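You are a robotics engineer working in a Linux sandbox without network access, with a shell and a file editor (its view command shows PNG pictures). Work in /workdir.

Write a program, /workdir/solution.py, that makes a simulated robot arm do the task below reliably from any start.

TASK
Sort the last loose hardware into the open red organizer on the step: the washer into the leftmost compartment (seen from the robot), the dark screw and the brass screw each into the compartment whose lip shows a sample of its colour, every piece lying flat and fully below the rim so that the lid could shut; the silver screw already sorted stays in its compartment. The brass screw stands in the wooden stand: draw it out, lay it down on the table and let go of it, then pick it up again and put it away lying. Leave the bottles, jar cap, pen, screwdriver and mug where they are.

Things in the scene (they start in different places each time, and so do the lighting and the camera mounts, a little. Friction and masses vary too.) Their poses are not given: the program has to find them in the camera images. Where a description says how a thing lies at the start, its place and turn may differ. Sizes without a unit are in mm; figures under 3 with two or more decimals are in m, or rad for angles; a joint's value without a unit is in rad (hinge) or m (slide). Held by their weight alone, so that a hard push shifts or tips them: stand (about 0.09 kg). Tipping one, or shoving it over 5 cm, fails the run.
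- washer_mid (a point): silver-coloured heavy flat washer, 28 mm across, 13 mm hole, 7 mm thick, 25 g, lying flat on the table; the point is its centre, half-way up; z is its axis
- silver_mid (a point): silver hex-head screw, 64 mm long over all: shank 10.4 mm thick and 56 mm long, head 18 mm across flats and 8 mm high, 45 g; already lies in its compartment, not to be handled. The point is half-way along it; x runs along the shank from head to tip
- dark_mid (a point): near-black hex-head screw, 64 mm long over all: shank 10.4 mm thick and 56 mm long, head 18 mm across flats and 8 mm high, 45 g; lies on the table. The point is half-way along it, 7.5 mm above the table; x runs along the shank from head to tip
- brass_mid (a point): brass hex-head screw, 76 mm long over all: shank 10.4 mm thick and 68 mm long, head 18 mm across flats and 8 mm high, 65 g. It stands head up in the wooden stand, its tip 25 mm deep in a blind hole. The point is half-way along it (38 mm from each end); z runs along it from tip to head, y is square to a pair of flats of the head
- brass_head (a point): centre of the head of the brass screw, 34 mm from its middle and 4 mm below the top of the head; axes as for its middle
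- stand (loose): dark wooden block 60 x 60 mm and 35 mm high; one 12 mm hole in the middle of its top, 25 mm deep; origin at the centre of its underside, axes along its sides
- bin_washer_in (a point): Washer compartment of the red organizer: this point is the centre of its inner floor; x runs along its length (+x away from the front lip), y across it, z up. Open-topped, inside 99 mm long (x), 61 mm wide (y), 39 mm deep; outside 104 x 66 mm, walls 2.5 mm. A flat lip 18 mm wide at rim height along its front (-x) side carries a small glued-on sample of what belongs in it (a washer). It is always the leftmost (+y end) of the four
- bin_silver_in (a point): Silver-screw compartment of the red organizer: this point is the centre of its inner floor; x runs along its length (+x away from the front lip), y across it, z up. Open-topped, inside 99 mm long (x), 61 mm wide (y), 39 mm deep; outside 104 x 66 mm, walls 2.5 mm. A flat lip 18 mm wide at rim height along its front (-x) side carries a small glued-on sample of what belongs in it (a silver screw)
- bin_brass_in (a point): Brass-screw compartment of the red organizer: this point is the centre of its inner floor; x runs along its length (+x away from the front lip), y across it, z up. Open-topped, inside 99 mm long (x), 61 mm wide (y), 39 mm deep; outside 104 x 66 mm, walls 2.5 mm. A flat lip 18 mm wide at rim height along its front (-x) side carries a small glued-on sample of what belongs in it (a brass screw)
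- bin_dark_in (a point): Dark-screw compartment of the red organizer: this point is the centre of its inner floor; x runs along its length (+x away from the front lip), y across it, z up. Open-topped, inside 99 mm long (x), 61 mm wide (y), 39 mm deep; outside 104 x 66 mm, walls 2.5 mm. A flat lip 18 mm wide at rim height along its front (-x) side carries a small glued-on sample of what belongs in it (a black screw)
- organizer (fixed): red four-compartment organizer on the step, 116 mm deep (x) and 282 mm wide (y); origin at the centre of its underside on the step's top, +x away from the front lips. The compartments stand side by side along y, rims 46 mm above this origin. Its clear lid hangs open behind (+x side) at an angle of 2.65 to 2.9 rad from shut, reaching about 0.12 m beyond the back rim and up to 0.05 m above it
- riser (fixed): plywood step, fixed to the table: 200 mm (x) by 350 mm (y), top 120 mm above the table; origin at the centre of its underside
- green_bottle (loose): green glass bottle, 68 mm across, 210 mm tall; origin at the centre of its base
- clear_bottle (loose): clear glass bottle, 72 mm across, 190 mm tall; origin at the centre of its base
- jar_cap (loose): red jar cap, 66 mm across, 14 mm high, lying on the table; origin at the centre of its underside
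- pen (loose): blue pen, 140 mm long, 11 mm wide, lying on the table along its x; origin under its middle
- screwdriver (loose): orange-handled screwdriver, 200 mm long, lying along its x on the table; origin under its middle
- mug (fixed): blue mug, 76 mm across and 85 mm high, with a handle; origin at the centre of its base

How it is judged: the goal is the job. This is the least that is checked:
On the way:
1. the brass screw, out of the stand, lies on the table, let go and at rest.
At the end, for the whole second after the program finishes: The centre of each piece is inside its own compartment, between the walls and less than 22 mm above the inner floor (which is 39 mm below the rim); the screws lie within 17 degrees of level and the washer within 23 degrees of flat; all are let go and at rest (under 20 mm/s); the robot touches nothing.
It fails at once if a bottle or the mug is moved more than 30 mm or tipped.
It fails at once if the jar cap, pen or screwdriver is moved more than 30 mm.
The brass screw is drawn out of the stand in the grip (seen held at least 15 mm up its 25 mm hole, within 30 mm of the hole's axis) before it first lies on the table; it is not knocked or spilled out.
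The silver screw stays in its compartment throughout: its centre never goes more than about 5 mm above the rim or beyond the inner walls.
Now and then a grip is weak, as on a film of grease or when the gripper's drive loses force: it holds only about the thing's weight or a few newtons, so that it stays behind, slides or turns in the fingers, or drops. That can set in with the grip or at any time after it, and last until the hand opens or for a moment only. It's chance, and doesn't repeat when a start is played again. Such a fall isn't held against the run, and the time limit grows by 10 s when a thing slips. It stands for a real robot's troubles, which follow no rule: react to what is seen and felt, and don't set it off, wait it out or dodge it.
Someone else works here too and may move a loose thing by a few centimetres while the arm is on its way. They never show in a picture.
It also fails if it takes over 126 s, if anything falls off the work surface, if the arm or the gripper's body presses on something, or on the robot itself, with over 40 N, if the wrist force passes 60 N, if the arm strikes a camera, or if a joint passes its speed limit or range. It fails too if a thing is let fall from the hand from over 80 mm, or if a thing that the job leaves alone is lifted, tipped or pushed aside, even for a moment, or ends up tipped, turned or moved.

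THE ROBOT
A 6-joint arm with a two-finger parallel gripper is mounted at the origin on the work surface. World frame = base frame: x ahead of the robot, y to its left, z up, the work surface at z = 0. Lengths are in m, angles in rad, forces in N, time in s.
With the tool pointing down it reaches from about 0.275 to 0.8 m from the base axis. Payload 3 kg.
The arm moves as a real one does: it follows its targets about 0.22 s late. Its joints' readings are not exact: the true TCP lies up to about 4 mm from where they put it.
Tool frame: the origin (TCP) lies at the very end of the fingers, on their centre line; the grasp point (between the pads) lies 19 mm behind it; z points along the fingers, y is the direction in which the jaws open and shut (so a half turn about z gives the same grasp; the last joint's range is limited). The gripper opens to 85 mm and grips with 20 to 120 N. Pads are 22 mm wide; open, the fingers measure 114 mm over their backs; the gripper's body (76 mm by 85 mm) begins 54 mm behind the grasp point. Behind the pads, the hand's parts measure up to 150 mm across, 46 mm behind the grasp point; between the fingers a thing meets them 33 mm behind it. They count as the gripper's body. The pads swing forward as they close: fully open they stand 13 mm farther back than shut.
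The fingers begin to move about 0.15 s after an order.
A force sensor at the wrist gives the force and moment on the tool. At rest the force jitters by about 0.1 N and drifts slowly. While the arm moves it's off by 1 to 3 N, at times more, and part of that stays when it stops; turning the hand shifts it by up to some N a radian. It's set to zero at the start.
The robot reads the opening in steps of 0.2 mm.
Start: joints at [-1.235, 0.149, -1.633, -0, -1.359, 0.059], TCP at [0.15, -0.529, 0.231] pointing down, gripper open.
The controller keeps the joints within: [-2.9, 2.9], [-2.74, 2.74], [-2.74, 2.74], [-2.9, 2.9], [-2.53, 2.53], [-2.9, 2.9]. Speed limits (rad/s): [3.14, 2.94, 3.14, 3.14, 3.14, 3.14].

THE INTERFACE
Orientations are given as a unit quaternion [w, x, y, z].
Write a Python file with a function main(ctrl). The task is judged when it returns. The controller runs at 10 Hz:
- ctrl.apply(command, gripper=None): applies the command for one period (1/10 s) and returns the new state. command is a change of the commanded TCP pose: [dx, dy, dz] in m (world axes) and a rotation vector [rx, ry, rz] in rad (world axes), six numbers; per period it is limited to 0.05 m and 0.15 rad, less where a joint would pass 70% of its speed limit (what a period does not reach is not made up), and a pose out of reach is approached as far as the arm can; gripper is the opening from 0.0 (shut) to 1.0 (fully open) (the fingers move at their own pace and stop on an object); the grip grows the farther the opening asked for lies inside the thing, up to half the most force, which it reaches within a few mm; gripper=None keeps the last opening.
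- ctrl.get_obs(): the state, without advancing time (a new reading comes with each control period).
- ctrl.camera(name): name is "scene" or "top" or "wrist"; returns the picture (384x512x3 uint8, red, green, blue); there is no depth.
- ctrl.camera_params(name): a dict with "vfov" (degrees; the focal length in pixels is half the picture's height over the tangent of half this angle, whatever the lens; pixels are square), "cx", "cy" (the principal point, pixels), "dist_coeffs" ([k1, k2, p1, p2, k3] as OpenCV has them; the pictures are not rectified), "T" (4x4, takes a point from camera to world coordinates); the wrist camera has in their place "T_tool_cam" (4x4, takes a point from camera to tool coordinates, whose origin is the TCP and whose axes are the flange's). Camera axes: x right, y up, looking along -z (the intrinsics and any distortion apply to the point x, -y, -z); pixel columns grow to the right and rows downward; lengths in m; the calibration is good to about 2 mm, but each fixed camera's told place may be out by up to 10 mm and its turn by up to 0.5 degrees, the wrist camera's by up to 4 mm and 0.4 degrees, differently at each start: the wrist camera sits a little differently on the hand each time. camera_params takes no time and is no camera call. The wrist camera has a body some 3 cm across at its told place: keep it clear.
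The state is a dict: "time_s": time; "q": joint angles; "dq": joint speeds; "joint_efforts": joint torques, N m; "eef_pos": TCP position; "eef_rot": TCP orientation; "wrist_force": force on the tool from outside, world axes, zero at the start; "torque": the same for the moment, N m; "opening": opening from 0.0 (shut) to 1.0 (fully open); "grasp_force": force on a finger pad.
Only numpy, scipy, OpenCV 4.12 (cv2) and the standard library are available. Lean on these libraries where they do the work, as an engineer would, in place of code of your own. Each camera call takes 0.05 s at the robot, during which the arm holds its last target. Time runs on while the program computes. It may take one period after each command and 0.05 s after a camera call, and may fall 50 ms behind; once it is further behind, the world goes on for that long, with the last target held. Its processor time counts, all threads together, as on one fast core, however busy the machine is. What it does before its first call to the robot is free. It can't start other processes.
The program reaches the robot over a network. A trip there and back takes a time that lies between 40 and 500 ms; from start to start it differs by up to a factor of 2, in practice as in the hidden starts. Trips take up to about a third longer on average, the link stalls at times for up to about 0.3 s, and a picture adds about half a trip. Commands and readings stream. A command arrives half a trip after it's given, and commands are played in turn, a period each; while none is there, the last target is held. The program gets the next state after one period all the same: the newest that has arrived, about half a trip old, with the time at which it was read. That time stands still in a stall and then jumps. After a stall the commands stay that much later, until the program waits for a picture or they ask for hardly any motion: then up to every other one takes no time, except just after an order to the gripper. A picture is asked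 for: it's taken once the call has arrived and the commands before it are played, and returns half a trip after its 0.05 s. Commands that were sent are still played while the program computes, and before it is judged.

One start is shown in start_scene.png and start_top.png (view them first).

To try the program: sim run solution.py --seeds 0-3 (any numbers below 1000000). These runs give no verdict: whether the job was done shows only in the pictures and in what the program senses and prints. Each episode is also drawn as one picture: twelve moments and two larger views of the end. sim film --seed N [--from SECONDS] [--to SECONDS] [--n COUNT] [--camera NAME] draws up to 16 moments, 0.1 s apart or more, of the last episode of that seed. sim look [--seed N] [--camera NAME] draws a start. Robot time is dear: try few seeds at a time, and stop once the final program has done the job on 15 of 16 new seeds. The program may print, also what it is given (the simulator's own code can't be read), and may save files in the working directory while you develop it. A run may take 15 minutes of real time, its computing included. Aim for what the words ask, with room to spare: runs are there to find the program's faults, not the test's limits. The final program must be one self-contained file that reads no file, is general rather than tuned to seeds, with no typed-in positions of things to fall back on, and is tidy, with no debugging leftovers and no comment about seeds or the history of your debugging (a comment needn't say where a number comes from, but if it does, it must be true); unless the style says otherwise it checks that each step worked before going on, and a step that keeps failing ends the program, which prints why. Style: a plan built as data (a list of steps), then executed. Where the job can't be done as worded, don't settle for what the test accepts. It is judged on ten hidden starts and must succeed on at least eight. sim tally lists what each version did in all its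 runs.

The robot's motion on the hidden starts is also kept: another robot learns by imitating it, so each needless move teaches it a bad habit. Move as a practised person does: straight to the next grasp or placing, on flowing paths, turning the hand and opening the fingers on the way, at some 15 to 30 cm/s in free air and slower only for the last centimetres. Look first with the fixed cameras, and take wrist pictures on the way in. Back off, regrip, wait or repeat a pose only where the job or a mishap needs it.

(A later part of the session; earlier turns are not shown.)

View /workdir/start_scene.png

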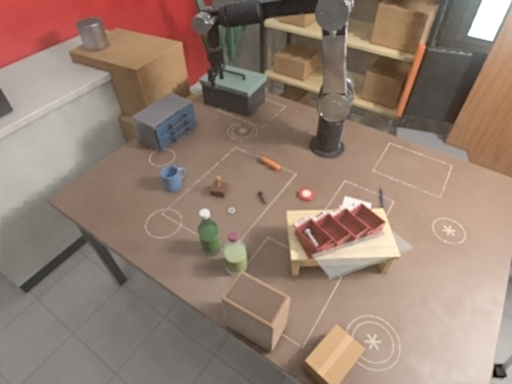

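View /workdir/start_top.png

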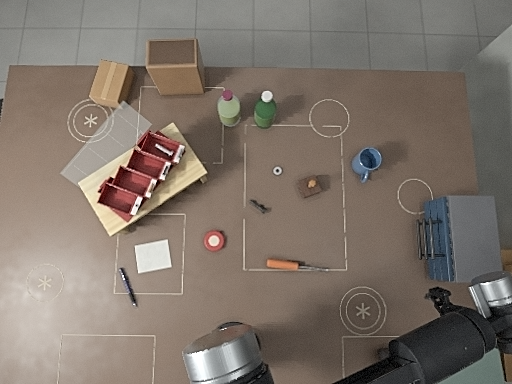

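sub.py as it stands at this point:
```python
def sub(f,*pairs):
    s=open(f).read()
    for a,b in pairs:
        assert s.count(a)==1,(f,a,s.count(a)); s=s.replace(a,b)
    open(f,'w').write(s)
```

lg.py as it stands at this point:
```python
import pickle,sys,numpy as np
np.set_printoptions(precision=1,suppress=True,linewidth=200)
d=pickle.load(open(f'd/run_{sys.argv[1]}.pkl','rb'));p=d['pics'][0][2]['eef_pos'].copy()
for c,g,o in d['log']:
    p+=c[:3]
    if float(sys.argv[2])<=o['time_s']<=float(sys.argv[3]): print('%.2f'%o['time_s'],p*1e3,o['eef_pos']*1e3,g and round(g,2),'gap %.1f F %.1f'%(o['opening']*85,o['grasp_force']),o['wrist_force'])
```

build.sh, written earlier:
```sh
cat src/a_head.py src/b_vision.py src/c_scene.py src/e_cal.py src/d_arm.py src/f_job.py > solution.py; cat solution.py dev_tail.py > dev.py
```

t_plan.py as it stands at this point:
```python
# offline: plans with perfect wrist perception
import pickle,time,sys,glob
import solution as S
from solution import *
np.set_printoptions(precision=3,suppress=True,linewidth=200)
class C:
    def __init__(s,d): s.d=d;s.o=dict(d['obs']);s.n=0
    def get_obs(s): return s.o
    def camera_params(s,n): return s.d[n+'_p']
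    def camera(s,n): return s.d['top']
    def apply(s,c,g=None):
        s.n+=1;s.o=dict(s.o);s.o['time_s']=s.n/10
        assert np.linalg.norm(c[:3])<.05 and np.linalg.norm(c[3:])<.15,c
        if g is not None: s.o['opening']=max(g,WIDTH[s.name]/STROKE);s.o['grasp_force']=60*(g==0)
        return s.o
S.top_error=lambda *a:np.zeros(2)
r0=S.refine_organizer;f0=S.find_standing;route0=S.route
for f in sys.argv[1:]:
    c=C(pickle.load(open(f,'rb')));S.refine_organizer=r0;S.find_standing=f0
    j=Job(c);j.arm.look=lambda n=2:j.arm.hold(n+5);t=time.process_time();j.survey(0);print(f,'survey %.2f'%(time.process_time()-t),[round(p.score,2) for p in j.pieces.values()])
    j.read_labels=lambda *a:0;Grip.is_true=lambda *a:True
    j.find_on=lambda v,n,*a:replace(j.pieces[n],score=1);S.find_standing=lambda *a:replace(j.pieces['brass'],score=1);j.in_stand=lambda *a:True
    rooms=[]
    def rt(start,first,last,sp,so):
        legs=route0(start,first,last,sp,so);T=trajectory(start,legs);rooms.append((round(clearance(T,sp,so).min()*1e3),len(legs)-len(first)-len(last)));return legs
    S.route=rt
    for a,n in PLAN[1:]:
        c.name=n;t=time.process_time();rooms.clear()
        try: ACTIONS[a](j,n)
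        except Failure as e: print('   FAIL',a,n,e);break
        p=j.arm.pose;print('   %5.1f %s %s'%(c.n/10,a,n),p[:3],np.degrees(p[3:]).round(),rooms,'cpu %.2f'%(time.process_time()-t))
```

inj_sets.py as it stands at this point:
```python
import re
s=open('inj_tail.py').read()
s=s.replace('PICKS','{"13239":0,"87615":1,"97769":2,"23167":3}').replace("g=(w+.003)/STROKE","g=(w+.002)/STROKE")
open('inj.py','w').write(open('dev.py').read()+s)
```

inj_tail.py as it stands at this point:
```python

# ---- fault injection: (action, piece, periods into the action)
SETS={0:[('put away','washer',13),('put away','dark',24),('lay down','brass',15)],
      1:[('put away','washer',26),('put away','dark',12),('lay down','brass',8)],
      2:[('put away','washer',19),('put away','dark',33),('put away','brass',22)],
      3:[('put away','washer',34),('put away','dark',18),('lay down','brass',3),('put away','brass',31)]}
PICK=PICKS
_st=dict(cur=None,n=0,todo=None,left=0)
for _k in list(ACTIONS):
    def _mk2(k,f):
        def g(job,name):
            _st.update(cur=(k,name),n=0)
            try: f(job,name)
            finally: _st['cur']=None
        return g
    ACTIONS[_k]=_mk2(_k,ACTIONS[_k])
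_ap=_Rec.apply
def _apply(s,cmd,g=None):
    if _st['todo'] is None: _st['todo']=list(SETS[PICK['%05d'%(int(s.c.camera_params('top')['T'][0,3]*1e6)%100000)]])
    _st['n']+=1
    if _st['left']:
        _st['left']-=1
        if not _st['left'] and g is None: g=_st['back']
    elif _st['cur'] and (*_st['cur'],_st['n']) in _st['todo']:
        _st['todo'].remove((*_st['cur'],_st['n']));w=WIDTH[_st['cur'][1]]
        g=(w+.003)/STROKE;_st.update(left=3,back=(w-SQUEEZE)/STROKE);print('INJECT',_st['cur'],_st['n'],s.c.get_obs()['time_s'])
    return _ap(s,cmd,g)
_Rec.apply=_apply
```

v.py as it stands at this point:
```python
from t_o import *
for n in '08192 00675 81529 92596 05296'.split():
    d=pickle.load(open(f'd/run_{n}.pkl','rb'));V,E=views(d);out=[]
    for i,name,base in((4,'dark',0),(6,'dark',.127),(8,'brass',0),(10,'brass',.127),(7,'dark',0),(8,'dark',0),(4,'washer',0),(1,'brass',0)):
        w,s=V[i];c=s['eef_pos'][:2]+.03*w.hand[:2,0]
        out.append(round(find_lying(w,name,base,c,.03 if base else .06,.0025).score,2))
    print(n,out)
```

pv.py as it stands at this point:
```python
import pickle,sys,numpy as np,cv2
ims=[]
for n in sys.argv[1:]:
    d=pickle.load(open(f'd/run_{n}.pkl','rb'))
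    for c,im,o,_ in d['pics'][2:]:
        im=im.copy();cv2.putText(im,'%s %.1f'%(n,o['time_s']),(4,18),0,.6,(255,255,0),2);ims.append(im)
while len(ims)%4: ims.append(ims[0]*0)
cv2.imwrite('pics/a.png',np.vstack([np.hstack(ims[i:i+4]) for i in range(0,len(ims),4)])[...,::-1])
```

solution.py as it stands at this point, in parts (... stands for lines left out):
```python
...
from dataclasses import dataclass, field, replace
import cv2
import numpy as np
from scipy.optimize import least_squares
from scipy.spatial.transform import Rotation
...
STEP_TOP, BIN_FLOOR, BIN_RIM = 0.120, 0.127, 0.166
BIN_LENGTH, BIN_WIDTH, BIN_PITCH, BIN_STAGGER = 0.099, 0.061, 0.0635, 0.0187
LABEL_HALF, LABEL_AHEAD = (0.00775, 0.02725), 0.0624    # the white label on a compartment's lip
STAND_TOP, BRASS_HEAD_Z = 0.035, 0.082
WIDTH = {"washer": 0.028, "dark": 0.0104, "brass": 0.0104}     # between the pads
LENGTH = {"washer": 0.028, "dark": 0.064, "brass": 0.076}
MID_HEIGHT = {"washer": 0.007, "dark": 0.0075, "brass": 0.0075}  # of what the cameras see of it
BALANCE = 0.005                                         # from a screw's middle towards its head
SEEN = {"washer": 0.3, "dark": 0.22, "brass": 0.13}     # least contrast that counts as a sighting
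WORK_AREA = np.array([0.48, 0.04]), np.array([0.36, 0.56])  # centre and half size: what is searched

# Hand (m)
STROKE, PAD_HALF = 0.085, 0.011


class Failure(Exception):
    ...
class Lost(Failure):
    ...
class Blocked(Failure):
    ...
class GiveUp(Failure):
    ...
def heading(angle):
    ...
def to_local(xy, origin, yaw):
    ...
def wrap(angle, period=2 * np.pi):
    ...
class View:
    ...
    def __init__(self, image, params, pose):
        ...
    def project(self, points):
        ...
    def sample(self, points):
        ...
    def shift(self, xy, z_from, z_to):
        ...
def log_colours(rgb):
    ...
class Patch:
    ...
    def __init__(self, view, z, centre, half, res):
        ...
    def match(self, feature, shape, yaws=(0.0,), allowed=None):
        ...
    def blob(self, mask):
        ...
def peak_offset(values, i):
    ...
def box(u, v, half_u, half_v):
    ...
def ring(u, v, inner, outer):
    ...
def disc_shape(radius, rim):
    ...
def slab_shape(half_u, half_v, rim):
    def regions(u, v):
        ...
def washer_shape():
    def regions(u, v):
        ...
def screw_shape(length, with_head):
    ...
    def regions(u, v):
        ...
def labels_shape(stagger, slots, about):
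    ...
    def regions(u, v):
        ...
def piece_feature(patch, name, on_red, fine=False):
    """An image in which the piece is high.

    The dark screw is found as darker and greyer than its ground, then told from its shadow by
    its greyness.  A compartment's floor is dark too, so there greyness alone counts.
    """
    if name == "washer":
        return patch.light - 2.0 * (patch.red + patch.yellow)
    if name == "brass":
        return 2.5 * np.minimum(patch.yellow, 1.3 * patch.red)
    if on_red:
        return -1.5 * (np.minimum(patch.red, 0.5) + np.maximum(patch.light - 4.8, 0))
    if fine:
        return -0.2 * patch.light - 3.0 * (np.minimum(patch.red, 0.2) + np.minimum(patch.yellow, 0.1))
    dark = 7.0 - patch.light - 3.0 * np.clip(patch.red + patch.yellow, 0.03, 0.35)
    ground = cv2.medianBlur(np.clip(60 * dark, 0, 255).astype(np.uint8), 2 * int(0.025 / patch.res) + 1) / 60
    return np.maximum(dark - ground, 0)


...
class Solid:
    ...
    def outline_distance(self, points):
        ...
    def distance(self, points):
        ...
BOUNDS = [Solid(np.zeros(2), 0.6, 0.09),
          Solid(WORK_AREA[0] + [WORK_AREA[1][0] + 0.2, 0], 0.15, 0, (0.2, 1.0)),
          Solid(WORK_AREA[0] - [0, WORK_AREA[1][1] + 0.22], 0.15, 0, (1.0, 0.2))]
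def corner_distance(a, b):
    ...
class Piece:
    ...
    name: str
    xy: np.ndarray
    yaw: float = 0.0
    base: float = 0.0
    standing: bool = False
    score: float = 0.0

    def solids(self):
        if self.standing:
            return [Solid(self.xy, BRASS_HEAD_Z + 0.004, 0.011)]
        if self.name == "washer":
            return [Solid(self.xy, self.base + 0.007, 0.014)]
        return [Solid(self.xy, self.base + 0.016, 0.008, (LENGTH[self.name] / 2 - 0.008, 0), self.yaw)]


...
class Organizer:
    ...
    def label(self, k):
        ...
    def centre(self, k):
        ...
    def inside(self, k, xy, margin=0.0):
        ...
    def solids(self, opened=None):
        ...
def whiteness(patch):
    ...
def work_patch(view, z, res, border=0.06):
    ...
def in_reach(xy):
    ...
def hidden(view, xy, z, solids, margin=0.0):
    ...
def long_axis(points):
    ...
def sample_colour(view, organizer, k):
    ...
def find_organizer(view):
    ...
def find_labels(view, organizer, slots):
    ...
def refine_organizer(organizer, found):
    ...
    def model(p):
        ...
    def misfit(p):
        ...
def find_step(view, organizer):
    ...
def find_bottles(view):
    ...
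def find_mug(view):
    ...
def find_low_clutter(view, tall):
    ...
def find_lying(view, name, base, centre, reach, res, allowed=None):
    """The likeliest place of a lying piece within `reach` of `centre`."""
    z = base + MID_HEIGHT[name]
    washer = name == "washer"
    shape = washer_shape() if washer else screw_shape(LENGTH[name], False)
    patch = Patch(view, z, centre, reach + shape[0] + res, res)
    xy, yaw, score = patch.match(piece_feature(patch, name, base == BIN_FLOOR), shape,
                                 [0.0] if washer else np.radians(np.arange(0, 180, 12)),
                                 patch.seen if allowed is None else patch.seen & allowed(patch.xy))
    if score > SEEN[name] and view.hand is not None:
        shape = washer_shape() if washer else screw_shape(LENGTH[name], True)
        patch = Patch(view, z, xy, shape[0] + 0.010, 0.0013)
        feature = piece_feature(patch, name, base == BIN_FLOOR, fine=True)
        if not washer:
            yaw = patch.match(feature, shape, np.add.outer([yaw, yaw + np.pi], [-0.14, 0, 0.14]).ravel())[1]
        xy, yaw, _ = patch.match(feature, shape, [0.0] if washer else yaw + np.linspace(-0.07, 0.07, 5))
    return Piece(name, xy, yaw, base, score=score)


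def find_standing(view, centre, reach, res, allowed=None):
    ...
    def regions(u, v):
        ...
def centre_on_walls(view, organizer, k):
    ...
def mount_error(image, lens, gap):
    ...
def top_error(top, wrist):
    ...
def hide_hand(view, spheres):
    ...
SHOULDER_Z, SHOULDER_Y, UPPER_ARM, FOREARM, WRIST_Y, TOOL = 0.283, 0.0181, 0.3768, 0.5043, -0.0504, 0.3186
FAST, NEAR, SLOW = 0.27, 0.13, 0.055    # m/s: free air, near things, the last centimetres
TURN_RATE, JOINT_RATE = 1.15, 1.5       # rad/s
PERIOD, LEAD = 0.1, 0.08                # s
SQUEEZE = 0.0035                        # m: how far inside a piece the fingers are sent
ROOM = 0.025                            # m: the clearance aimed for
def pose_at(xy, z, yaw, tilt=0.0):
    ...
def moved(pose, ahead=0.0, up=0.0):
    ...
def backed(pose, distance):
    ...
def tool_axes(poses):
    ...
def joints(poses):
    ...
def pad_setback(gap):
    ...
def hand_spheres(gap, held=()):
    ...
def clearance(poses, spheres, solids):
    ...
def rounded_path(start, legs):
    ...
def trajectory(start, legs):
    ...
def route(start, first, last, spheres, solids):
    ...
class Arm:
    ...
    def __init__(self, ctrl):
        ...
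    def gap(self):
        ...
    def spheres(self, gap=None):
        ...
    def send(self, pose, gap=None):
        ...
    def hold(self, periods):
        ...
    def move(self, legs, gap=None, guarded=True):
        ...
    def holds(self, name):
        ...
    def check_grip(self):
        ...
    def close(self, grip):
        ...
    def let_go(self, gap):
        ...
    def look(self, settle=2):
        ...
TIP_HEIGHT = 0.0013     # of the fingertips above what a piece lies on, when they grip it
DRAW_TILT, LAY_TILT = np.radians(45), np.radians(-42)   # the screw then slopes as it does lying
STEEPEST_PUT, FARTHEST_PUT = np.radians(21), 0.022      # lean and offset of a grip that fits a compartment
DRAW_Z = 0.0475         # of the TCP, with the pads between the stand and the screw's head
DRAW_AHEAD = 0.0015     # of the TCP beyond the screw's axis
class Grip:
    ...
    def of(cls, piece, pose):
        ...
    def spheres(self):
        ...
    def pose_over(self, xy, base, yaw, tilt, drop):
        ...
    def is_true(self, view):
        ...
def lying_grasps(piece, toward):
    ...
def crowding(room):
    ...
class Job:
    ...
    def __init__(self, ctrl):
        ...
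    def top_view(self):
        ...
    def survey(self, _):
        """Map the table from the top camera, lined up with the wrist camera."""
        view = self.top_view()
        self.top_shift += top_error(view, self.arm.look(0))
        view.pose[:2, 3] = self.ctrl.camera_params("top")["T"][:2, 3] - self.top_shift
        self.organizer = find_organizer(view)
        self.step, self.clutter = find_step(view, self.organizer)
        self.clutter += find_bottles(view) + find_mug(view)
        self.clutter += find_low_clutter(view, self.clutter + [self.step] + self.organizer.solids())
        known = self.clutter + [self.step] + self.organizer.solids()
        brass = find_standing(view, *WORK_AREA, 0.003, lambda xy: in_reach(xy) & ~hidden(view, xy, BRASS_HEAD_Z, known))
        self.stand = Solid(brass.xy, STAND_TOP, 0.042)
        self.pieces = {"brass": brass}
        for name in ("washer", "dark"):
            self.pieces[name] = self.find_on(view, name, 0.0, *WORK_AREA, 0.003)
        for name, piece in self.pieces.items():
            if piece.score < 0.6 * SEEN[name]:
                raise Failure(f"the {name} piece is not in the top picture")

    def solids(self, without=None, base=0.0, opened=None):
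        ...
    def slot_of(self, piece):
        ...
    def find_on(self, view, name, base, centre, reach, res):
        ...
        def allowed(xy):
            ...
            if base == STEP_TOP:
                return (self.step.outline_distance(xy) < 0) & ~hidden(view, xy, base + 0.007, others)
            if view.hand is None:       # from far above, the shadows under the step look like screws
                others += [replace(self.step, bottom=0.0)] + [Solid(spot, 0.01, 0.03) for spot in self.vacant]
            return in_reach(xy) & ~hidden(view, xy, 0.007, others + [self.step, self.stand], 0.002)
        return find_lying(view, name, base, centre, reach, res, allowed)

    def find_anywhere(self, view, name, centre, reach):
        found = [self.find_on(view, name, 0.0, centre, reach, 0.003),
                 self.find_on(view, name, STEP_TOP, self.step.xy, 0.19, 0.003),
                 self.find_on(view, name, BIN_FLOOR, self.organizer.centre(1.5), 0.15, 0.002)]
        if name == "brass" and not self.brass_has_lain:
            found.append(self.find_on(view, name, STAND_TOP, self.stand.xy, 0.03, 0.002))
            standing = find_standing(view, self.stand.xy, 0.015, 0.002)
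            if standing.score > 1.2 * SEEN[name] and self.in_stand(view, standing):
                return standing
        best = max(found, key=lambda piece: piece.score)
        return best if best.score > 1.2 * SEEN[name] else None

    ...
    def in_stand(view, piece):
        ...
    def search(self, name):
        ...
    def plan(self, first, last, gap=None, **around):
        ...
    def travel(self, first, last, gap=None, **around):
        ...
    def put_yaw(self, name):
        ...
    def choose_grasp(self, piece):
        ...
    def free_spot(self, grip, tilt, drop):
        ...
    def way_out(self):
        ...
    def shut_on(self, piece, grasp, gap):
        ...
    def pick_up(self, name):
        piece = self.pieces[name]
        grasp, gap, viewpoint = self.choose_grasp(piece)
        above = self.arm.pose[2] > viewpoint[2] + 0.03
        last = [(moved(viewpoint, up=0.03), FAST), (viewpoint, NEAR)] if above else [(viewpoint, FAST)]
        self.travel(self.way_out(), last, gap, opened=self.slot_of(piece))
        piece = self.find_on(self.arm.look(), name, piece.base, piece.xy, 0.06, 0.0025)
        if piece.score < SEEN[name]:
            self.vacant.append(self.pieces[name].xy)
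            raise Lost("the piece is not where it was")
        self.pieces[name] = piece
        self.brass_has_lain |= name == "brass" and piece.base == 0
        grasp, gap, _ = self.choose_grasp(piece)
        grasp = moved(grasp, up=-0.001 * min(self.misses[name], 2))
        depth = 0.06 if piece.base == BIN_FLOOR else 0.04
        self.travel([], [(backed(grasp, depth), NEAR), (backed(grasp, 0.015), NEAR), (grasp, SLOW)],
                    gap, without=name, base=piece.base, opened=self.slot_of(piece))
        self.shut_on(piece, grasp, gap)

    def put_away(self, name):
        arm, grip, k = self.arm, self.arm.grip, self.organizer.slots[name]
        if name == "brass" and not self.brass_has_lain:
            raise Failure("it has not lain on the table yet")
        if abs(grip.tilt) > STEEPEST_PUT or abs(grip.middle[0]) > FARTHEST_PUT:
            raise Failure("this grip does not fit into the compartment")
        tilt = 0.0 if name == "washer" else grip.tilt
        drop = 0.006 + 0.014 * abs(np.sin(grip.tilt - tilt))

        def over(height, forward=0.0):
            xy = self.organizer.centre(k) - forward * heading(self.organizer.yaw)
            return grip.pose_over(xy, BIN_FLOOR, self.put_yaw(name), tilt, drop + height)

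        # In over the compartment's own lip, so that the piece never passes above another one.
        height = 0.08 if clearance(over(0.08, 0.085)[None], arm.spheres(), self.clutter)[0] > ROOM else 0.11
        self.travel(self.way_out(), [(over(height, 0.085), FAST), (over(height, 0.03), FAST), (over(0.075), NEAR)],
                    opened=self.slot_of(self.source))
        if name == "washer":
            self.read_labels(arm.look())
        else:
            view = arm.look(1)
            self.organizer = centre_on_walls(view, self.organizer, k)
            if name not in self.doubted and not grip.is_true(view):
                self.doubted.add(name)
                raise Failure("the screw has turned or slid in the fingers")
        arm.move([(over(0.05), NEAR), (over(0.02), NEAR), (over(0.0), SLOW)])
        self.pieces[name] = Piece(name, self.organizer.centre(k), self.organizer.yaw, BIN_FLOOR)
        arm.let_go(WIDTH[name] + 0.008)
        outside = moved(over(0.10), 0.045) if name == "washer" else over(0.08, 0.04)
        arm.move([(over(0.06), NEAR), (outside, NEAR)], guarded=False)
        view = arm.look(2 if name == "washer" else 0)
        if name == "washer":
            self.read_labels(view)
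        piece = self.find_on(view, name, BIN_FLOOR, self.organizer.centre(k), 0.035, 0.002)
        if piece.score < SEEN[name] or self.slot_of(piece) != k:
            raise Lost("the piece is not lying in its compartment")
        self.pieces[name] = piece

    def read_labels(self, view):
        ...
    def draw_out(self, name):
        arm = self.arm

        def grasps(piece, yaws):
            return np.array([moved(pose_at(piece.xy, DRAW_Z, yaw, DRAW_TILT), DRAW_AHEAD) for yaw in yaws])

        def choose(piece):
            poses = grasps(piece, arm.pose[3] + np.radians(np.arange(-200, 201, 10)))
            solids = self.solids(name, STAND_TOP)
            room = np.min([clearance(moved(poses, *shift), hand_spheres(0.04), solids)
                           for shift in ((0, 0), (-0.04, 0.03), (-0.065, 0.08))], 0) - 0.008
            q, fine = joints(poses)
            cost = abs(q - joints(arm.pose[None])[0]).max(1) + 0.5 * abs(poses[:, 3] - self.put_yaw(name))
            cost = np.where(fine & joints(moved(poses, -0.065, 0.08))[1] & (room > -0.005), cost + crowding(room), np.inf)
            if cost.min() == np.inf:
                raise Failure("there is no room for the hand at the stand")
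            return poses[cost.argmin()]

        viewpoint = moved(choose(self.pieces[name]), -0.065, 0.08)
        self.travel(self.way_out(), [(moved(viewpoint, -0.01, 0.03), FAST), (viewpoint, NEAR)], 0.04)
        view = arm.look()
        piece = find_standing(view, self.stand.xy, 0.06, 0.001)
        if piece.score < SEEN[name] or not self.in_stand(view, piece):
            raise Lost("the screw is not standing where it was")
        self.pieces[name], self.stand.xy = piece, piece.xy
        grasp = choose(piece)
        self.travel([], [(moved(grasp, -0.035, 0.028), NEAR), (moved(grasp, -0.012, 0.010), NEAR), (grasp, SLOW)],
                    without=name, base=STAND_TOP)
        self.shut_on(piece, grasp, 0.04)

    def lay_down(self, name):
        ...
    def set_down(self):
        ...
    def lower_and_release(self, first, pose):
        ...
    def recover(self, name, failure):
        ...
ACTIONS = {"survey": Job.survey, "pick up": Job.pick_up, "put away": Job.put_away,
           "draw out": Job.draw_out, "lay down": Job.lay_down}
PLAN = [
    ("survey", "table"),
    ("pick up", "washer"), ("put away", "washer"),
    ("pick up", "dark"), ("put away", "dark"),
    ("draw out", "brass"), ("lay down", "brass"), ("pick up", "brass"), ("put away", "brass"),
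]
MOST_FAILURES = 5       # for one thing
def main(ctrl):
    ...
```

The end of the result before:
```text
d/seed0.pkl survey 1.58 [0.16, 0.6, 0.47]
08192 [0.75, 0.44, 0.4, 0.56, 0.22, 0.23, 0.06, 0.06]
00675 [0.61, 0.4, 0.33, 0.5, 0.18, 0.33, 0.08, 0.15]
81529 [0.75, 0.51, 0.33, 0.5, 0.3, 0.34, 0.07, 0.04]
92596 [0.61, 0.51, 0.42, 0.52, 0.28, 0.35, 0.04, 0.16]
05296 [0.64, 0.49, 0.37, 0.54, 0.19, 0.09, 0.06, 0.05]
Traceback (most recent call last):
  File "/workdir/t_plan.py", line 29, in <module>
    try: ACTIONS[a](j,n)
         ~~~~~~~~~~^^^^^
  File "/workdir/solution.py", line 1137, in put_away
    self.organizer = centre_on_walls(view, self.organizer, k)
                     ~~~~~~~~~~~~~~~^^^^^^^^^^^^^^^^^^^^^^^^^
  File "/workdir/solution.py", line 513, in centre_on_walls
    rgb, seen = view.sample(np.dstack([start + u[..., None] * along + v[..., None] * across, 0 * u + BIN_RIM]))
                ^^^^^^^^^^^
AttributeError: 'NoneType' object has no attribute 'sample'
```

```bash
cd /workdir; wc -l src/*; python3 - <<'E'
from sub import sub
sub('src/a_head.py',('SEEN = {"washer": 0.3, "dark": 0.22, "brass": 0.13}     # least contrast that counts as a sighting','SEEN = {"washer": 0.38, "dark": 0.36, "brass": 0.2}     # contrast of a sure sighting from the wrist'))
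sub('src/b_vision.py',("return -1.5 * (np.min","return -2.0 * (np.min"))
sub('src/c_scene.py',("if score > SEEN[name] and view.hand","if score > SEEN[name] / 2 and view.hand"),
('''    def solids(self):
        if self.standing:''','''    def confirms(self, expected):
        """A sure sighting counts anywhere; a faint one, as in glare, only where it was expected."""
        near = np.linalg.norm(self.xy - expected) < 0.012
        return self.score > SEEN[self.name] / (2 if near else 1)

    def solids(self):
        if self.standing:'''))
sub('src/f_job.py',("piece.score < 0.6 * SEEN[name]","piece.score < SEEN[name] / 2"),
("        if piece.score < SEEN[name]:\n            self.vacant","        if not piece.confirms(self.pieces[name].xy):\n            self.vacant"),
("if piece.score < SEEN[name] or self.slot_of(piece) != k","if not piece.confirms(self.organizer.centre(k)) or self.slot_of(piece) != k"),
("if piece.score < SEEN[name] or not self.in_stand","if not piece.confirms(self.stand.xy) or not self.in_stand"),
("standing.score > 1.2 * SEEN[name] and","standing.score > least and"),
("best.score > 1.2 * SEEN[name]","best.score > least"),
("    def find_anywhere(self, view, name, centre, reach):\n","    def find_anywhere(self, view, name, centre, reach):\n        least = SEEN[name] * (0.65 if view.hand is None else 1)\n"))
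sub('t_plan.py',("j.read_labels=","S.centre_on_walls=lambda v,o,k:o;j.read_labels="))
E
sh build.sh; python3 t_plan.py d/seed{0..15}.pkl > /tmp/o; grep -E "FAIL|Error|survey" /tmp/o; grep -c . solution.py; grep -n "^def \|^class " solution.py
```

```text
   64 src/a_head.py
  163 src/b_vision.py
  297 src/c_scene.py
  255 src/d_arm.py
   52 src/e_cal.py
  438 src/f_job.py
 1269 total
d/seed0.pkl survey 1.73 [0.16, 0.6, 0.47]
d/seed1.pkl survey 1.08 [0.2, 0.57, 0.49]
d/seed2.pkl survey 1.51 [0.17, 0.59, 0.52]
d/seed3.pkl survey 1.12 [0.17, 0.57, 0.46]
d/seed4.pkl survey 1.31 [0.17, 0.64, 0.49]
d/seed5.pkl survey 1.14 [0.17, 0.66, 0.4]
d/seed6.pkl survey 1.53 [0.19, 0.57, 0.32]
d/seed7.pkl survey 1.10 [0.17, 0.63, 0.54]
d/seed8.pkl survey 1.01 [0.16, 0.67, 0.45]
d/seed9.pkl survey 1.23 [0.18, 0.64, 0.4]
d/seed10.pkl survey 1.05 [0.2, 0.68, 0.36]
d/seed11.pkl survey 1.28 [0.18, 0.39, 0.4]
d/seed12.pkl survey 1.04 [0.19, 0.6, 0.46]
d/seed13.pkl survey 1.09 [0.18, 0.59, 0.41]
d/seed14.pkl survey 1.63 [0.18, 0.6, 0.54]
d/seed15.pkl survey 1.15 [0.15, 0.53, 0.4]
1068
35:class Failure(Exception):
39:class Lost(Failure):
43:class Blocked(Failure):
47:class GiveUp(Failure):
51:def heading(angle):
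55:def to_local(xy, origin, yaw):
61:def wrap(angle, period=2 * np.pi):
67:class View:
96:def log_colours(rgb):
102:class Patch:
144:def peak_offset(values, i):
155:def box(u, v, half_u, half_v):
159:def ring(u, v, inner, outer):
164:def disc_shape(radius, rim):
168:def slab_shape(half_u, half_v, rim):
175:def washer_shape():
184:def screw_shape(length, with_head):
199:def labels_shape(stagger, slots, about):
209:def piece_feature(patch, name, on_red, fine=False):
231:class Solid:
255:def corner_distance(a, b):
260:class Piece:
283:class Organizer:
317:def whiteness(patch):
321:def work_patch(view, z, res, border=0.06):
325:def in_reach(xy):
329:def hidden(view, xy, z, solids, margin=0.0):
342:def long_axis(points):
348:def sample_colour(view, organizer, k):
357:def find_organizer(view):
383:def find_labels(view, organizer, slots):
394:def refine_organizer(organizer, found):
410:def find_step(view, organizer):
421:def find_bottles(view):
434:def find_mug(view):
449:def find_low_clutter(view, tall):
479:def find_lying(view, name, base, centre, reach, res, allowed=None):
498:def find_standing(view, centre, reach, res, allowed=None):
510:def centre_on_walls(view, organizer, k):
532:def mount_error(image, lens, gap):
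555:def top_error(top, wrist):
571:def hide_hand(view, spheres):
592:def pose_at(xy, z, yaw, tilt=0.0):
596:def moved(pose, ahead=0.0, up=0.0):
605:def backed(pose, distance):
610:def tool_axes(poses):
617:def joints(poses):
640:def pad_setback(gap):
645:def hand_spheres(gap, held=()):
659:def clearance(poses, spheres, solids):
671:def rounded_path(start, legs):
690:def trajectory(start, legs):
705:def route(start, first, last, spheres, solids):
736:class Arm:
847:class Grip:
889:def lying_grasps(piece, toward):
913:def crowding(room):
918:class Job:
1256:def main(ctrl):
```

```bash
cd /workdir; python3 - <<'E'
from sub import sub
sub('inj_tail.py',("3:[('put away','washer',34),('put away','dark',18),('lay down','brass',3),('put away','brass',31)]","3:[('put away','dark',8),('lay down','brass',3),('put away','brass',17)]"),
("1:[('put away','washer',26),('put away','dark',12),('lay down','brass',8)]","1:[('put away','washer',16),('put away','dark',18),('lay down','brass',8)]"),
("2:[('put away','washer',19),('put away','dark',33),('put away','brass',22)]","2:[('put away','washer',14),('put away','dark',33),('lay down','brass',22),('put away','brass',14)]"),
(";print('INJECT'",";\n        if _st['cur']==('put away','dark') and _st['n']==8: g=(w-.0003)/STROKE;_st['left']=7\n        print('INJECT'"))
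open('inj_tail.py','a').write('''
_shut=Job.shut_on
def _shut2(self,piece,grasp,gap):
    if piece.name=='dark' and ('put away','dark',8) in _st['todo']:
        self.arm.move([(grasp+np.r_[.017*heading(piece.yaw),0,0,0],SLOW)])
    _shut(self,piece,grasp,gap)
Job.shut_on=_shut2
''')
sub('inj_sets.py',("w+.002","w+.007"))
E
python3 inj_sets.py; sim run inj.py --seeds 4-6 | grep -v -E -- "-9.0\)|dtype=float32"
```

```text
seed 4: ran (72.37 s, 1.09 s of it while the program computed)
  peaks (forces smoothed over 0.04 s; joint_speed as a share of its limit): {'wrist_N': 15.1, 'joint_speed': 0.4}
  printed:
       . ({0: array([ 1. , -0.5]), 1: array([-1.9,  0.9]), 2: array([-1.5,  0.9]), 3: array([-2.3,  1.2])}, {})
       . ('brass', array([ 0.532, -0.296]), 0, 0.0, 0.18)
       . ('washer', array([ 0.486, -0.203]), 0, 0.0, 0.62)
       . ('dark', array([ 0.385, -0.237]), 36, 0.0, 0.48)
    0.7 survey table [ 0.15  -0.529  0.231 -1.294  0.   ] gap 85.0 F 0
       . ('washer', array([ 0.486, -0.198]), 0, 0.0, 0.76)
    6.3 pick up washer [ 0.486 -0.198  0.001 -0.949  0.   ] gap 25.2 F 33
    INJECT ('put away', 'washer') 16 7.7833
    8.9 s, put away washer: the piece slipped out of the fingers
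       . ({1: array([-5.3,  6.6])}, {'washer': 0, 'silver': 2, 'dark': 1, 'brass': 3})
       . ('washer', array([0.475, 0.081]), 0, 0.0, 0.61)
       . ('washer', array([0.47 , 0.364]), 0, 0.12, 0.21)
       . ('washer', array([0.512, 0.34 ]), 0, 0.127, 0.18)
       . ('washer', array([0.474, 0.082]), 0, 0.0, 0.64)
    14.8 pick up washer [ 0.478  0.082  0.004 -0.076  0.349] gap 24.9 F 25
       . ({1: array([2. , 1.2])}, {'washer': 0, 'silver': 2, 'dark': 1, 'brass': 3})
       . ({1: array([-0.2, -0.7]), 2: array([-0.4, -0.3])}, {'washer': 0, 'silver': 2, 'dark': 1, 'brass': 3})
       . ('washer', array([0.509, 0.309]), 0, 0.127, 1.45)
    21.4 put away washer [ 0.548  0.282  0.24  -0.6    0.   ] gap 36.0 F 0
       . ('dark', array([ 0.383, -0.23 ]), 216, 0.0, 0.64)
    27.0 pick up dark [ 0.387 -0.227  0.001  0.628  0.   ] gap 8.1 F 48
    INJECT ('put away', 'dark') 18 28.6583
    29.7 s, put away dark: the piece slipped out of the fingers
       . ({1: array([-1.4, -0.8]), 2: array([-2. , -0.2]), 3: array([-2. ,  0.1])}, {'washer': 0, 'silver': 2, 'dark': 1, 'brass': 3})
       . ('dark', array([0.46 , 0.109]), 256, 0.0, 0.42)
       . ('dark', array([0.464, 0.248]), -2, 0.12, 0.27)
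       . ('dark', array([0.511, 0.227]), 120, 0.127, 0.11)
       . ('dark', array([0.46 , 0.113]), 252, 0.0, 0.46)
    35.7 pick up dark [0.463 0.121 0.004 1.012 0.349] gap 7.9 F 46
    38.4 s, put away dark: the screw has turned or slid in the fingers
       . ('dark', array([0.432, 0.029]), 236, 0.0, 0.64)
    44.8 pick up dark [0.435 0.033 0.001 0.977 0.   ] gap 7.9 F 50
       . ('dark', array([0.546, 0.256]), 236, 0.127, 0.53)
    50.9 put away dark [0.528 0.228 0.214 0.972 0.   ] gap 18.5 F 0
       . ('brass', array([ 0.535, -0.291]), 0, 0.0, 0.3)
    56.6 draw out brass [ 0.536 -0.289  0.048  0.972  0.785] gap 7.9 F 50
    INJECT ('lay down', 'brass') 8 57.3333
    58.4 s, lay down brass: the piece slipped out of the fingers
       . ({}, {'washer': 0, 'silver': 2, 'dark': 1, 'brass': 3})
       . ('brass', array([ 0.557, -0.199]), 244, 0.0, 0.36)
       . ('brass', array([ 0.543, -0.306]), 12, 0.035, 0.01)
       . ('brass', array([ 0.526, -0.304]), 0, 0.0, 0.04)
       . ('brass', array([ 0.556, -0.199]), 244, 0.0, 0.36)
    64.4 pick up brass [ 0.558 -0.194  0.001  1.117  0.   ] gap 8.5 F 35
       . ('brass', array([0.632, 0.153]), 236, 0.127, 0.5)
    70.9 put away brass [0.613 0.126 0.214 0.972 0.   ] gap 18.5 F 0
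    All three pieces lie in their compartments.
    log 87615
seed 5: ran (72.66 s, 1.1 s of it while the program computed)
  peaks (forces smoothed over 0.04 s; joint_speed as a share of its limit): {'wrist_N': 25.03, 'joint_speed': 0.47}
  printed:
       . ({0: array([-1.1, -1.4]), 1: array([ 0.4, -1.2]), 2: array([-0.2, -0.1]), 3: array([1.2, 3.1])}, {})
       . ('brass', array([ 0.568, -0.306]), 0, 0.0, 0.16)
       . ('washer', array([ 0.458, -0.077]), 0, 0.0, 0.65)
       . ('dark', array([ 0.428, -0.229]), 60, 0.0, 0.4)
    1.0 survey table [ 0.15  -0.529  0.231 -1.294  0.   ] gap 85.0 F 0
       . ('washer', array([ 0.455, -0.07 ]), 0, 0.0, 0.73)
    6.8 pick up washer [ 0.455 -0.07   0.001 -0.895  0.   ] gap 25.4 F 33
    INJECT ('put away', 'washer') 14 8.1583
    9.3 s, put away washer: the piece slipped out of the fingers
       . ({}, {'washer': 0, 'silver': 3, 'dark': 2, 'brass': 1})
       . ('washer', array([0.51 , 0.155]), 0, 0.0, 0.49)
       . ('washer', array([0.626, 0.293]), 0, 0.12, 0.27)
       . ('washer', array([0.566, 0.291]), 0, 0.127, 0.12)
       . ('washer', array([0.509, 0.157]), 0, 0.0, 0.84)
    16.0 pick up washer [ 0.517  0.156  0.007 -0.197  0.768] gap 24.9 F 25
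    16.0 s, put away washer: this grip does not fit into the compartment
       . ('washer', array([ 0.491, -0.002]), 0, 0.0, 0.72)
    22.9 pick up washer [ 0.491 -0.002  0.001 -0.546  0.   ] gap 25.6 F 28
       . ({1: array([-4.1,  9.2])}, {'washer': 0, 'silver': 3, 'dark': 2, 'brass': 1})
       . ({1: array([ 0. , -0.5]), 2: array([-0.2, -0.3])}, {'washer': 0, 'silver': 3, 'dark': 2, 'brass': 1})
       . ('washer', array([0.535, 0.278]), 0, 0.127, 1.49)
    29.7 put away washer [ 0.573  0.255  0.234 -0.546  0.   ] gap 36.0 F 0
       . ('dark', array([ 0.426, -0.221]), 48, 0.0, 0.62)
    35.2 pick up dark [ 0.423 -0.225  0.001  0.838  0.   ] gap 9.2 F 17
    INJECT ('put away', 'dark') 33 39.125
    40.2 s, put away dark: the piece slipped out of the fingers
       . ({1: array([-0.3, -0.4]), 2: array([-0. ,  0.1])}, {'washer': 0, 'silver': 3, 'dark': 2, 'brass': 1})
       . ('dark', array([0.396, 0.24 ]), 12, 0.0, 0.15)
       . ('dark', array([0.71 , 0.172]), 312, 0.12, 0.22)
       . ('dark', array([0.624, 0.18 ]), 56, 0.127, 0.6)
       . ('brass', array([ 0.572, -0.299]), 0, 0.0, 0.24)
    48.2 draw out brass [ 0.572 -0.298  0.048  1.024  0.785] gap 7.9 F 49
    INJECT ('lay down', 'brass') 22 50.3333
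    51.5 lay down brass [ 0.49  -0.21   0.009  1.024 -0.733] gap 6.9 F 0
       . ('brass', array([ 0.515, -0.228]), 230, 0.0, 0.39)
    55.9 pick up brass [ 0.518 -0.224  0.001  0.873  0.   ] gap 8.1 F 46
    INJECT ('put away', 'brass') 14 57.1667
    58.4 s, put away brass: the piece slipped out of the fingers
       . ({}, {'washer': 0, 'silver': 3, 'dark': 2, 'brass': 1})
       . ('brass', array([0.473, 0.044]), 242, 0.0, 0.33)
       . ('brass', array([0.58 , 0.078]), 96, 0.12, 0.09)
       . ('brass', array([0.472, 0.045]), 242, 0.0, 0.39)
    64.9 pick up brass [0.474 0.049 0.001 1.082 0.   ] gap 9.2 F 16
       . ('brass', array([0.574, 0.227]), 238, 0.127, 0.56)
    71.1 put away brass [0.559 0.199 0.214 1.031 0.   ] gap 18.5 F 0
    All three pieces lie in their compartments.
    log 97769
seed 6: ran (75.83 s, 1.08 s of it while the program computed)
  peaks (forces smoothed over 0.04 s; joint_speed as a share of its limit): {'wrist_N': 8.74, 'joint_speed': 0.45}
  printed:
       . ({0: array([0.5, 0.8]), 1: array([-0.6,  0.3]), 2: array([-1.3, -0.2]), 3: array([-1.8, -0. ])}, {})
       . ('brass', array([ 0.526, -0.413]), 0, 0.0, 0.2)
       . ('washer', array([ 0.436, -0.178]), 0, 0.0, 0.52)
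       . ('dark', array([ 0.58 , -0.273]), 60, 0.0, 0.33)
    0.6 survey table [ 0.15  -0.529  0.231 -1.294  0.   ] gap 85.0 F 0
       . ('washer', array([ 0.436, -0.18 ]), 0, 0.0, 0.8)
    5.8 pick up washer [ 0.436 -0.18   0.001 -0.456  0.   ] gap 25.6 F 32
       . ({1: array([ 0.1, -4.3])}, {'washer': 0, 'silver': 1, 'dark': 2, 'brass': 3})
       . ({1: array([-0.1, -1. ]), 2: array([-0.1, -0.9])}, {'washer': 0, 'silver': 1, 'dark': 2, 'brass': 3})
       . ('washer', array([0.449, 0.172]), 0, 0.127, 1.21)
    12.5 put away washer [ 0.489  0.152  0.234 -0.456  0.   ] gap 36.0 F 0
       . ('dark', array([ 0.576, -0.272]), 52, 0.0, 0.69)
    18.4 pick up dark [ 0.583 -0.263  0.001  0.908  0.   ] gap 7.9 F 49
    INJECT ('put away', 'dark') 8 19.0833
    21.3 s, put away dark: the screw has turned or slid in the fingers
       . ('dark', array([ 0.395, -0.07 ]), 64, 0.0, 0.71)
    27.1 pick up dark [ 0.392 -0.075  0.001  1.117  0.   ] gap 8.3 F 44
    28.1 s, put away dark: the piece slipped out of the fingers
       . ('dark', array([ 0.391, -0.07 ]), 64, 0.0, 0.75)
    31.7 pick up dark [ 0.389 -0.075  0.001  1.117  0.   ] gap 9.2 F 17
       . ('dark', array([0.543, 0.083]), 62, 0.127, 0.59)
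    37.8 put away dark [0.525 0.043 0.214 1.116 0.   ] gap 18.5 F 0
       . ('brass', array([ 0.525, -0.414]), 0, 0.0, 0.35)
    43.0 draw out brass [ 0.526 -0.413  0.048  0.243  0.785] gap 7.9 F 45
    INJECT ('lay down', 'brass') 3 43.2583
    46.3 lay down brass [ 0.55  -0.3    0.009  0.243 -0.733] gap 10.9 F 48
       . ('brass', array([ 0.536, -0.302]), 192, 0.0, 0.36)
    50.3 pick up brass [ 0.541 -0.301  0.001  0.209  0.   ] gap 8.1 F 47
    INJECT ('put away', 'brass') 17 51.9333
    53.3 s, put away brass: the piece slipped out of the fingers
       . ({1: array([7.9, 1.9]), 2: array([ 0.1, -0.4]), 3: array([ 0. , -0.1])}, {'washer': 0, 'silver': 1, 'dark': 2, 'brass': 3})
       . ('brass', array([ 0.675, -0.048]), 162, 0.0, 0.18)
       . ('brass', array([ 0.631, -0.032]), 4, 0.12, 0.18)
       . ('brass', array([0.533, 0.099]), 144, 0.127, 0.01)
       . ('brass', array([ 0.598, -0.17 ]), 60, 0.0, 0.2)
       . ('brass', array([ 0.649, -0.026]), 144, 0.12, 0.2)
       . ('brass', array([0.522, 0.066]), 132, 0.127, 0.06)
       . ('brass', array([ 0.605, -0.02 ]), 96, 0.12, 0.09)
    62.4 s, pick up brass: the piece is not where it was
       . ({}, {'washer': 0, 'silver': 1, 'dark': 2, 'brass': 3})
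       . ('brass', array([ 0.595, -0.172]), 236, 0.0, 0.37)
       . ('brass', array([ 0.559, -0.044]), 108, 0.12, 0.08)
       . ('brass', array([ 0.601, -0.009]), 72, 0.127, 0.05)
       . ('brass', array([ 0.594, -0.172]), 234, 0.0, 0.36)
    68.5 pick up brass [ 0.597 -0.168  0.001  0.942  0.   ] gap 7.9 F 50
       . ('brass', array([0.589, 0.037]), 242, 0.127, 0.5)
    74.4 put away brass [0.576 0.007 0.214 1.097 0.   ] gap 18.5 F 0
    All three pieces lie in their compartments.
    log 23167
seed 4 drawn, picture: /workdir/pics/film_47_4.png
seed 5 drawn, picture: /workdir/pics/film_47_5.png
seed 6 drawn, picture: /workdir/pics/film_47_6.png
3 run
```

```bash
cd /workdir; cat > pv2.py <<'E'
import pickle,sys,numpy as np,cv2
ims=[]
for a in sys.argv[1:]:
    n,ts=a.split(':');d=pickle.load(open(f'd/run_{n}.pkl','rb'))
    for t in ts.split(','):
        c,im,o,_=min(d['pics'],key=lambda p:abs(p[2]['time_s']-float(t)))
        im=im.copy();cv2.putText(im,'%s %.1f'%(n,o['time_s']),(4,18),0,.6,(255,255,0),2);ims.append(im)
while len(ims)%4: ims.append(ims[0]*0)
cv2.imwrite('pics/a.png',np.vstack([np.hstack(ims[i:i+4]) for i in range(0,len(ims),4)])[...,::-1])
E
python3 pv2.py 87615:31.5,34,38.4,99 97769:11,14,46,99 23167:21.3,55,58.5,99; sim tally | tail -3; python3 lg.py 97769 15 17.5
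```

View /workdir/pics/a.png

```text
version 9, inj.py: 3 runs, on seeds 4-6; peak wrist force 55 N, highest fall 74 mm, largest shift of a thing to be left alone 0 mm
version 10, inj.py: 3 runs, on seeds 4-6; peak wrist force 25 N, highest fall 123 mm, largest shift of a thing to be left alone 7 mm
The program as it stands hasn't run.
15.08 [516.8 155.8   6.9] [496.3 156.8  22.9] None gap 50.1 F 0.0 [ 0.2  1.1 -1. ]
15.18 [516.7 155.8   7. ] [502.1 155.5  16. ] None gap 50.1 F 0.0 [-0.9 -0.3 -0.2]
15.22 [516.7 155.8   7. ] [504.3 155.   13.4] 0.29 gap 50.1 F 0.0 [-1.4 -0.5 -0.4]
15.36 [516.7 155.8   7. ] [509.7 153.8   7.3] None gap 50.1 F 0.0 [-0.2 -0.6 -1. ]
15.49 [516.7 155.8   7. ] [513.8 154.3   6.4] None gap 50.1 F 0.0 [-0.9 -0.4 -0.6]
15.59 [516.7 155.8   7. ] [515.4 154.9   6.9] None gap 50.1 F 0.0 [-0.5 -0.4 -0.6]
15.69 [516.7 155.8   7. ] [516.  155.3   7.3] None gap 50.1 F 0.0 [-0.3 -0.4 -0.4]
15.76 [516.7 155.8   7. ] [516.3 155.4   7.4] None gap 41.8 F 0.0 [-0.5 -0.2 -0.7]
15.86 [516.7 155.8   7. ] [516.5 155.5   7.5] None gap 26.8 F 2.3 [-0.4 -1.1  0.3]
15.98 [516.7 155.8   7. ] [516.8 155.6   7.7] None gap 24.9 F 25.3 [-0.7 -0.3 -0.3]
16.09 [516.  155.9   7.7] [516.8 155.6   7.7] None gap 24.9 F 25.3 [-0.6 -0.2 -0.4]
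16.18 [511.9 156.8  12. ] [516.8 155.6   7.7] None gap 24.9 F 25.3 [-0.6 -0.3 -0.4]
16.29 [503.5 158.2  20.9] [516.8 155.6   7.7] None gap 24.9 F 25.3 [-0.5 -0.2 -0.5]
16.39 [494.1 156.5  31.5] [516.8 155.6   7.6] None gap 24.9 F 25.7 [-0.8  0.5  4.4]
16.49 [488.2 143.4  40.4] [516.9 155.6   7.6] None gap 24.9 F 25.7 [-1.  -0.6  2.4]
16.58 [487.7 118.3  45.5] [516.9 155.6   7.6] None gap 24.9 F 25.7 [0.1 1.1 2.2]
16.66 [490.1  89.7  48.2] [516.4 155.    8.7] None gap 24.9 F 25.3 [-0.2 -0.6 -1.1]
16.79 [492.1  62.6  51. ] [509.3 156.3  16. ] None gap 24.9 F 25.3 [-1.5 -0.  -0.2]
16.88 [493.7  35.8  54.2] [503.  154.4  24.5] None gap 24.9 F 25.3 [ 0.   0.2 -1.2]
16.99 [495.2  10.9  55.2] [497.  145.1  34.5] None gap 24.9 F 25.3 [0.7 1.3 1.3]
17.07 [496.1  -4.3  48.9] [494.3 133.4  40.5] None gap 24.9 F 25.3 [0.4 0.3 0.1]
17.18 [496.3  -6.9  36.7] [493.9 112.9  45.5] None gap 24.9 F 25.3 [ 1.5 -1.  -0.8]
17.29 [496.2  -5.   26.1] [495.2  83.4  49.3] None gap 24.9 F 25.3 [ 0.2 -0.4  1.6]
17.37 [496.2  -4.5  19.7] [495.2  63.1  50.5] None gap 24.9 F 25.3 [-1.  -0.4  1.6]
17.47 [496.2  -4.5  14.6] [494.1  36.9  50.3] None gap 24.9 F 25.3 [-1.  -0.8 -1.4]
```

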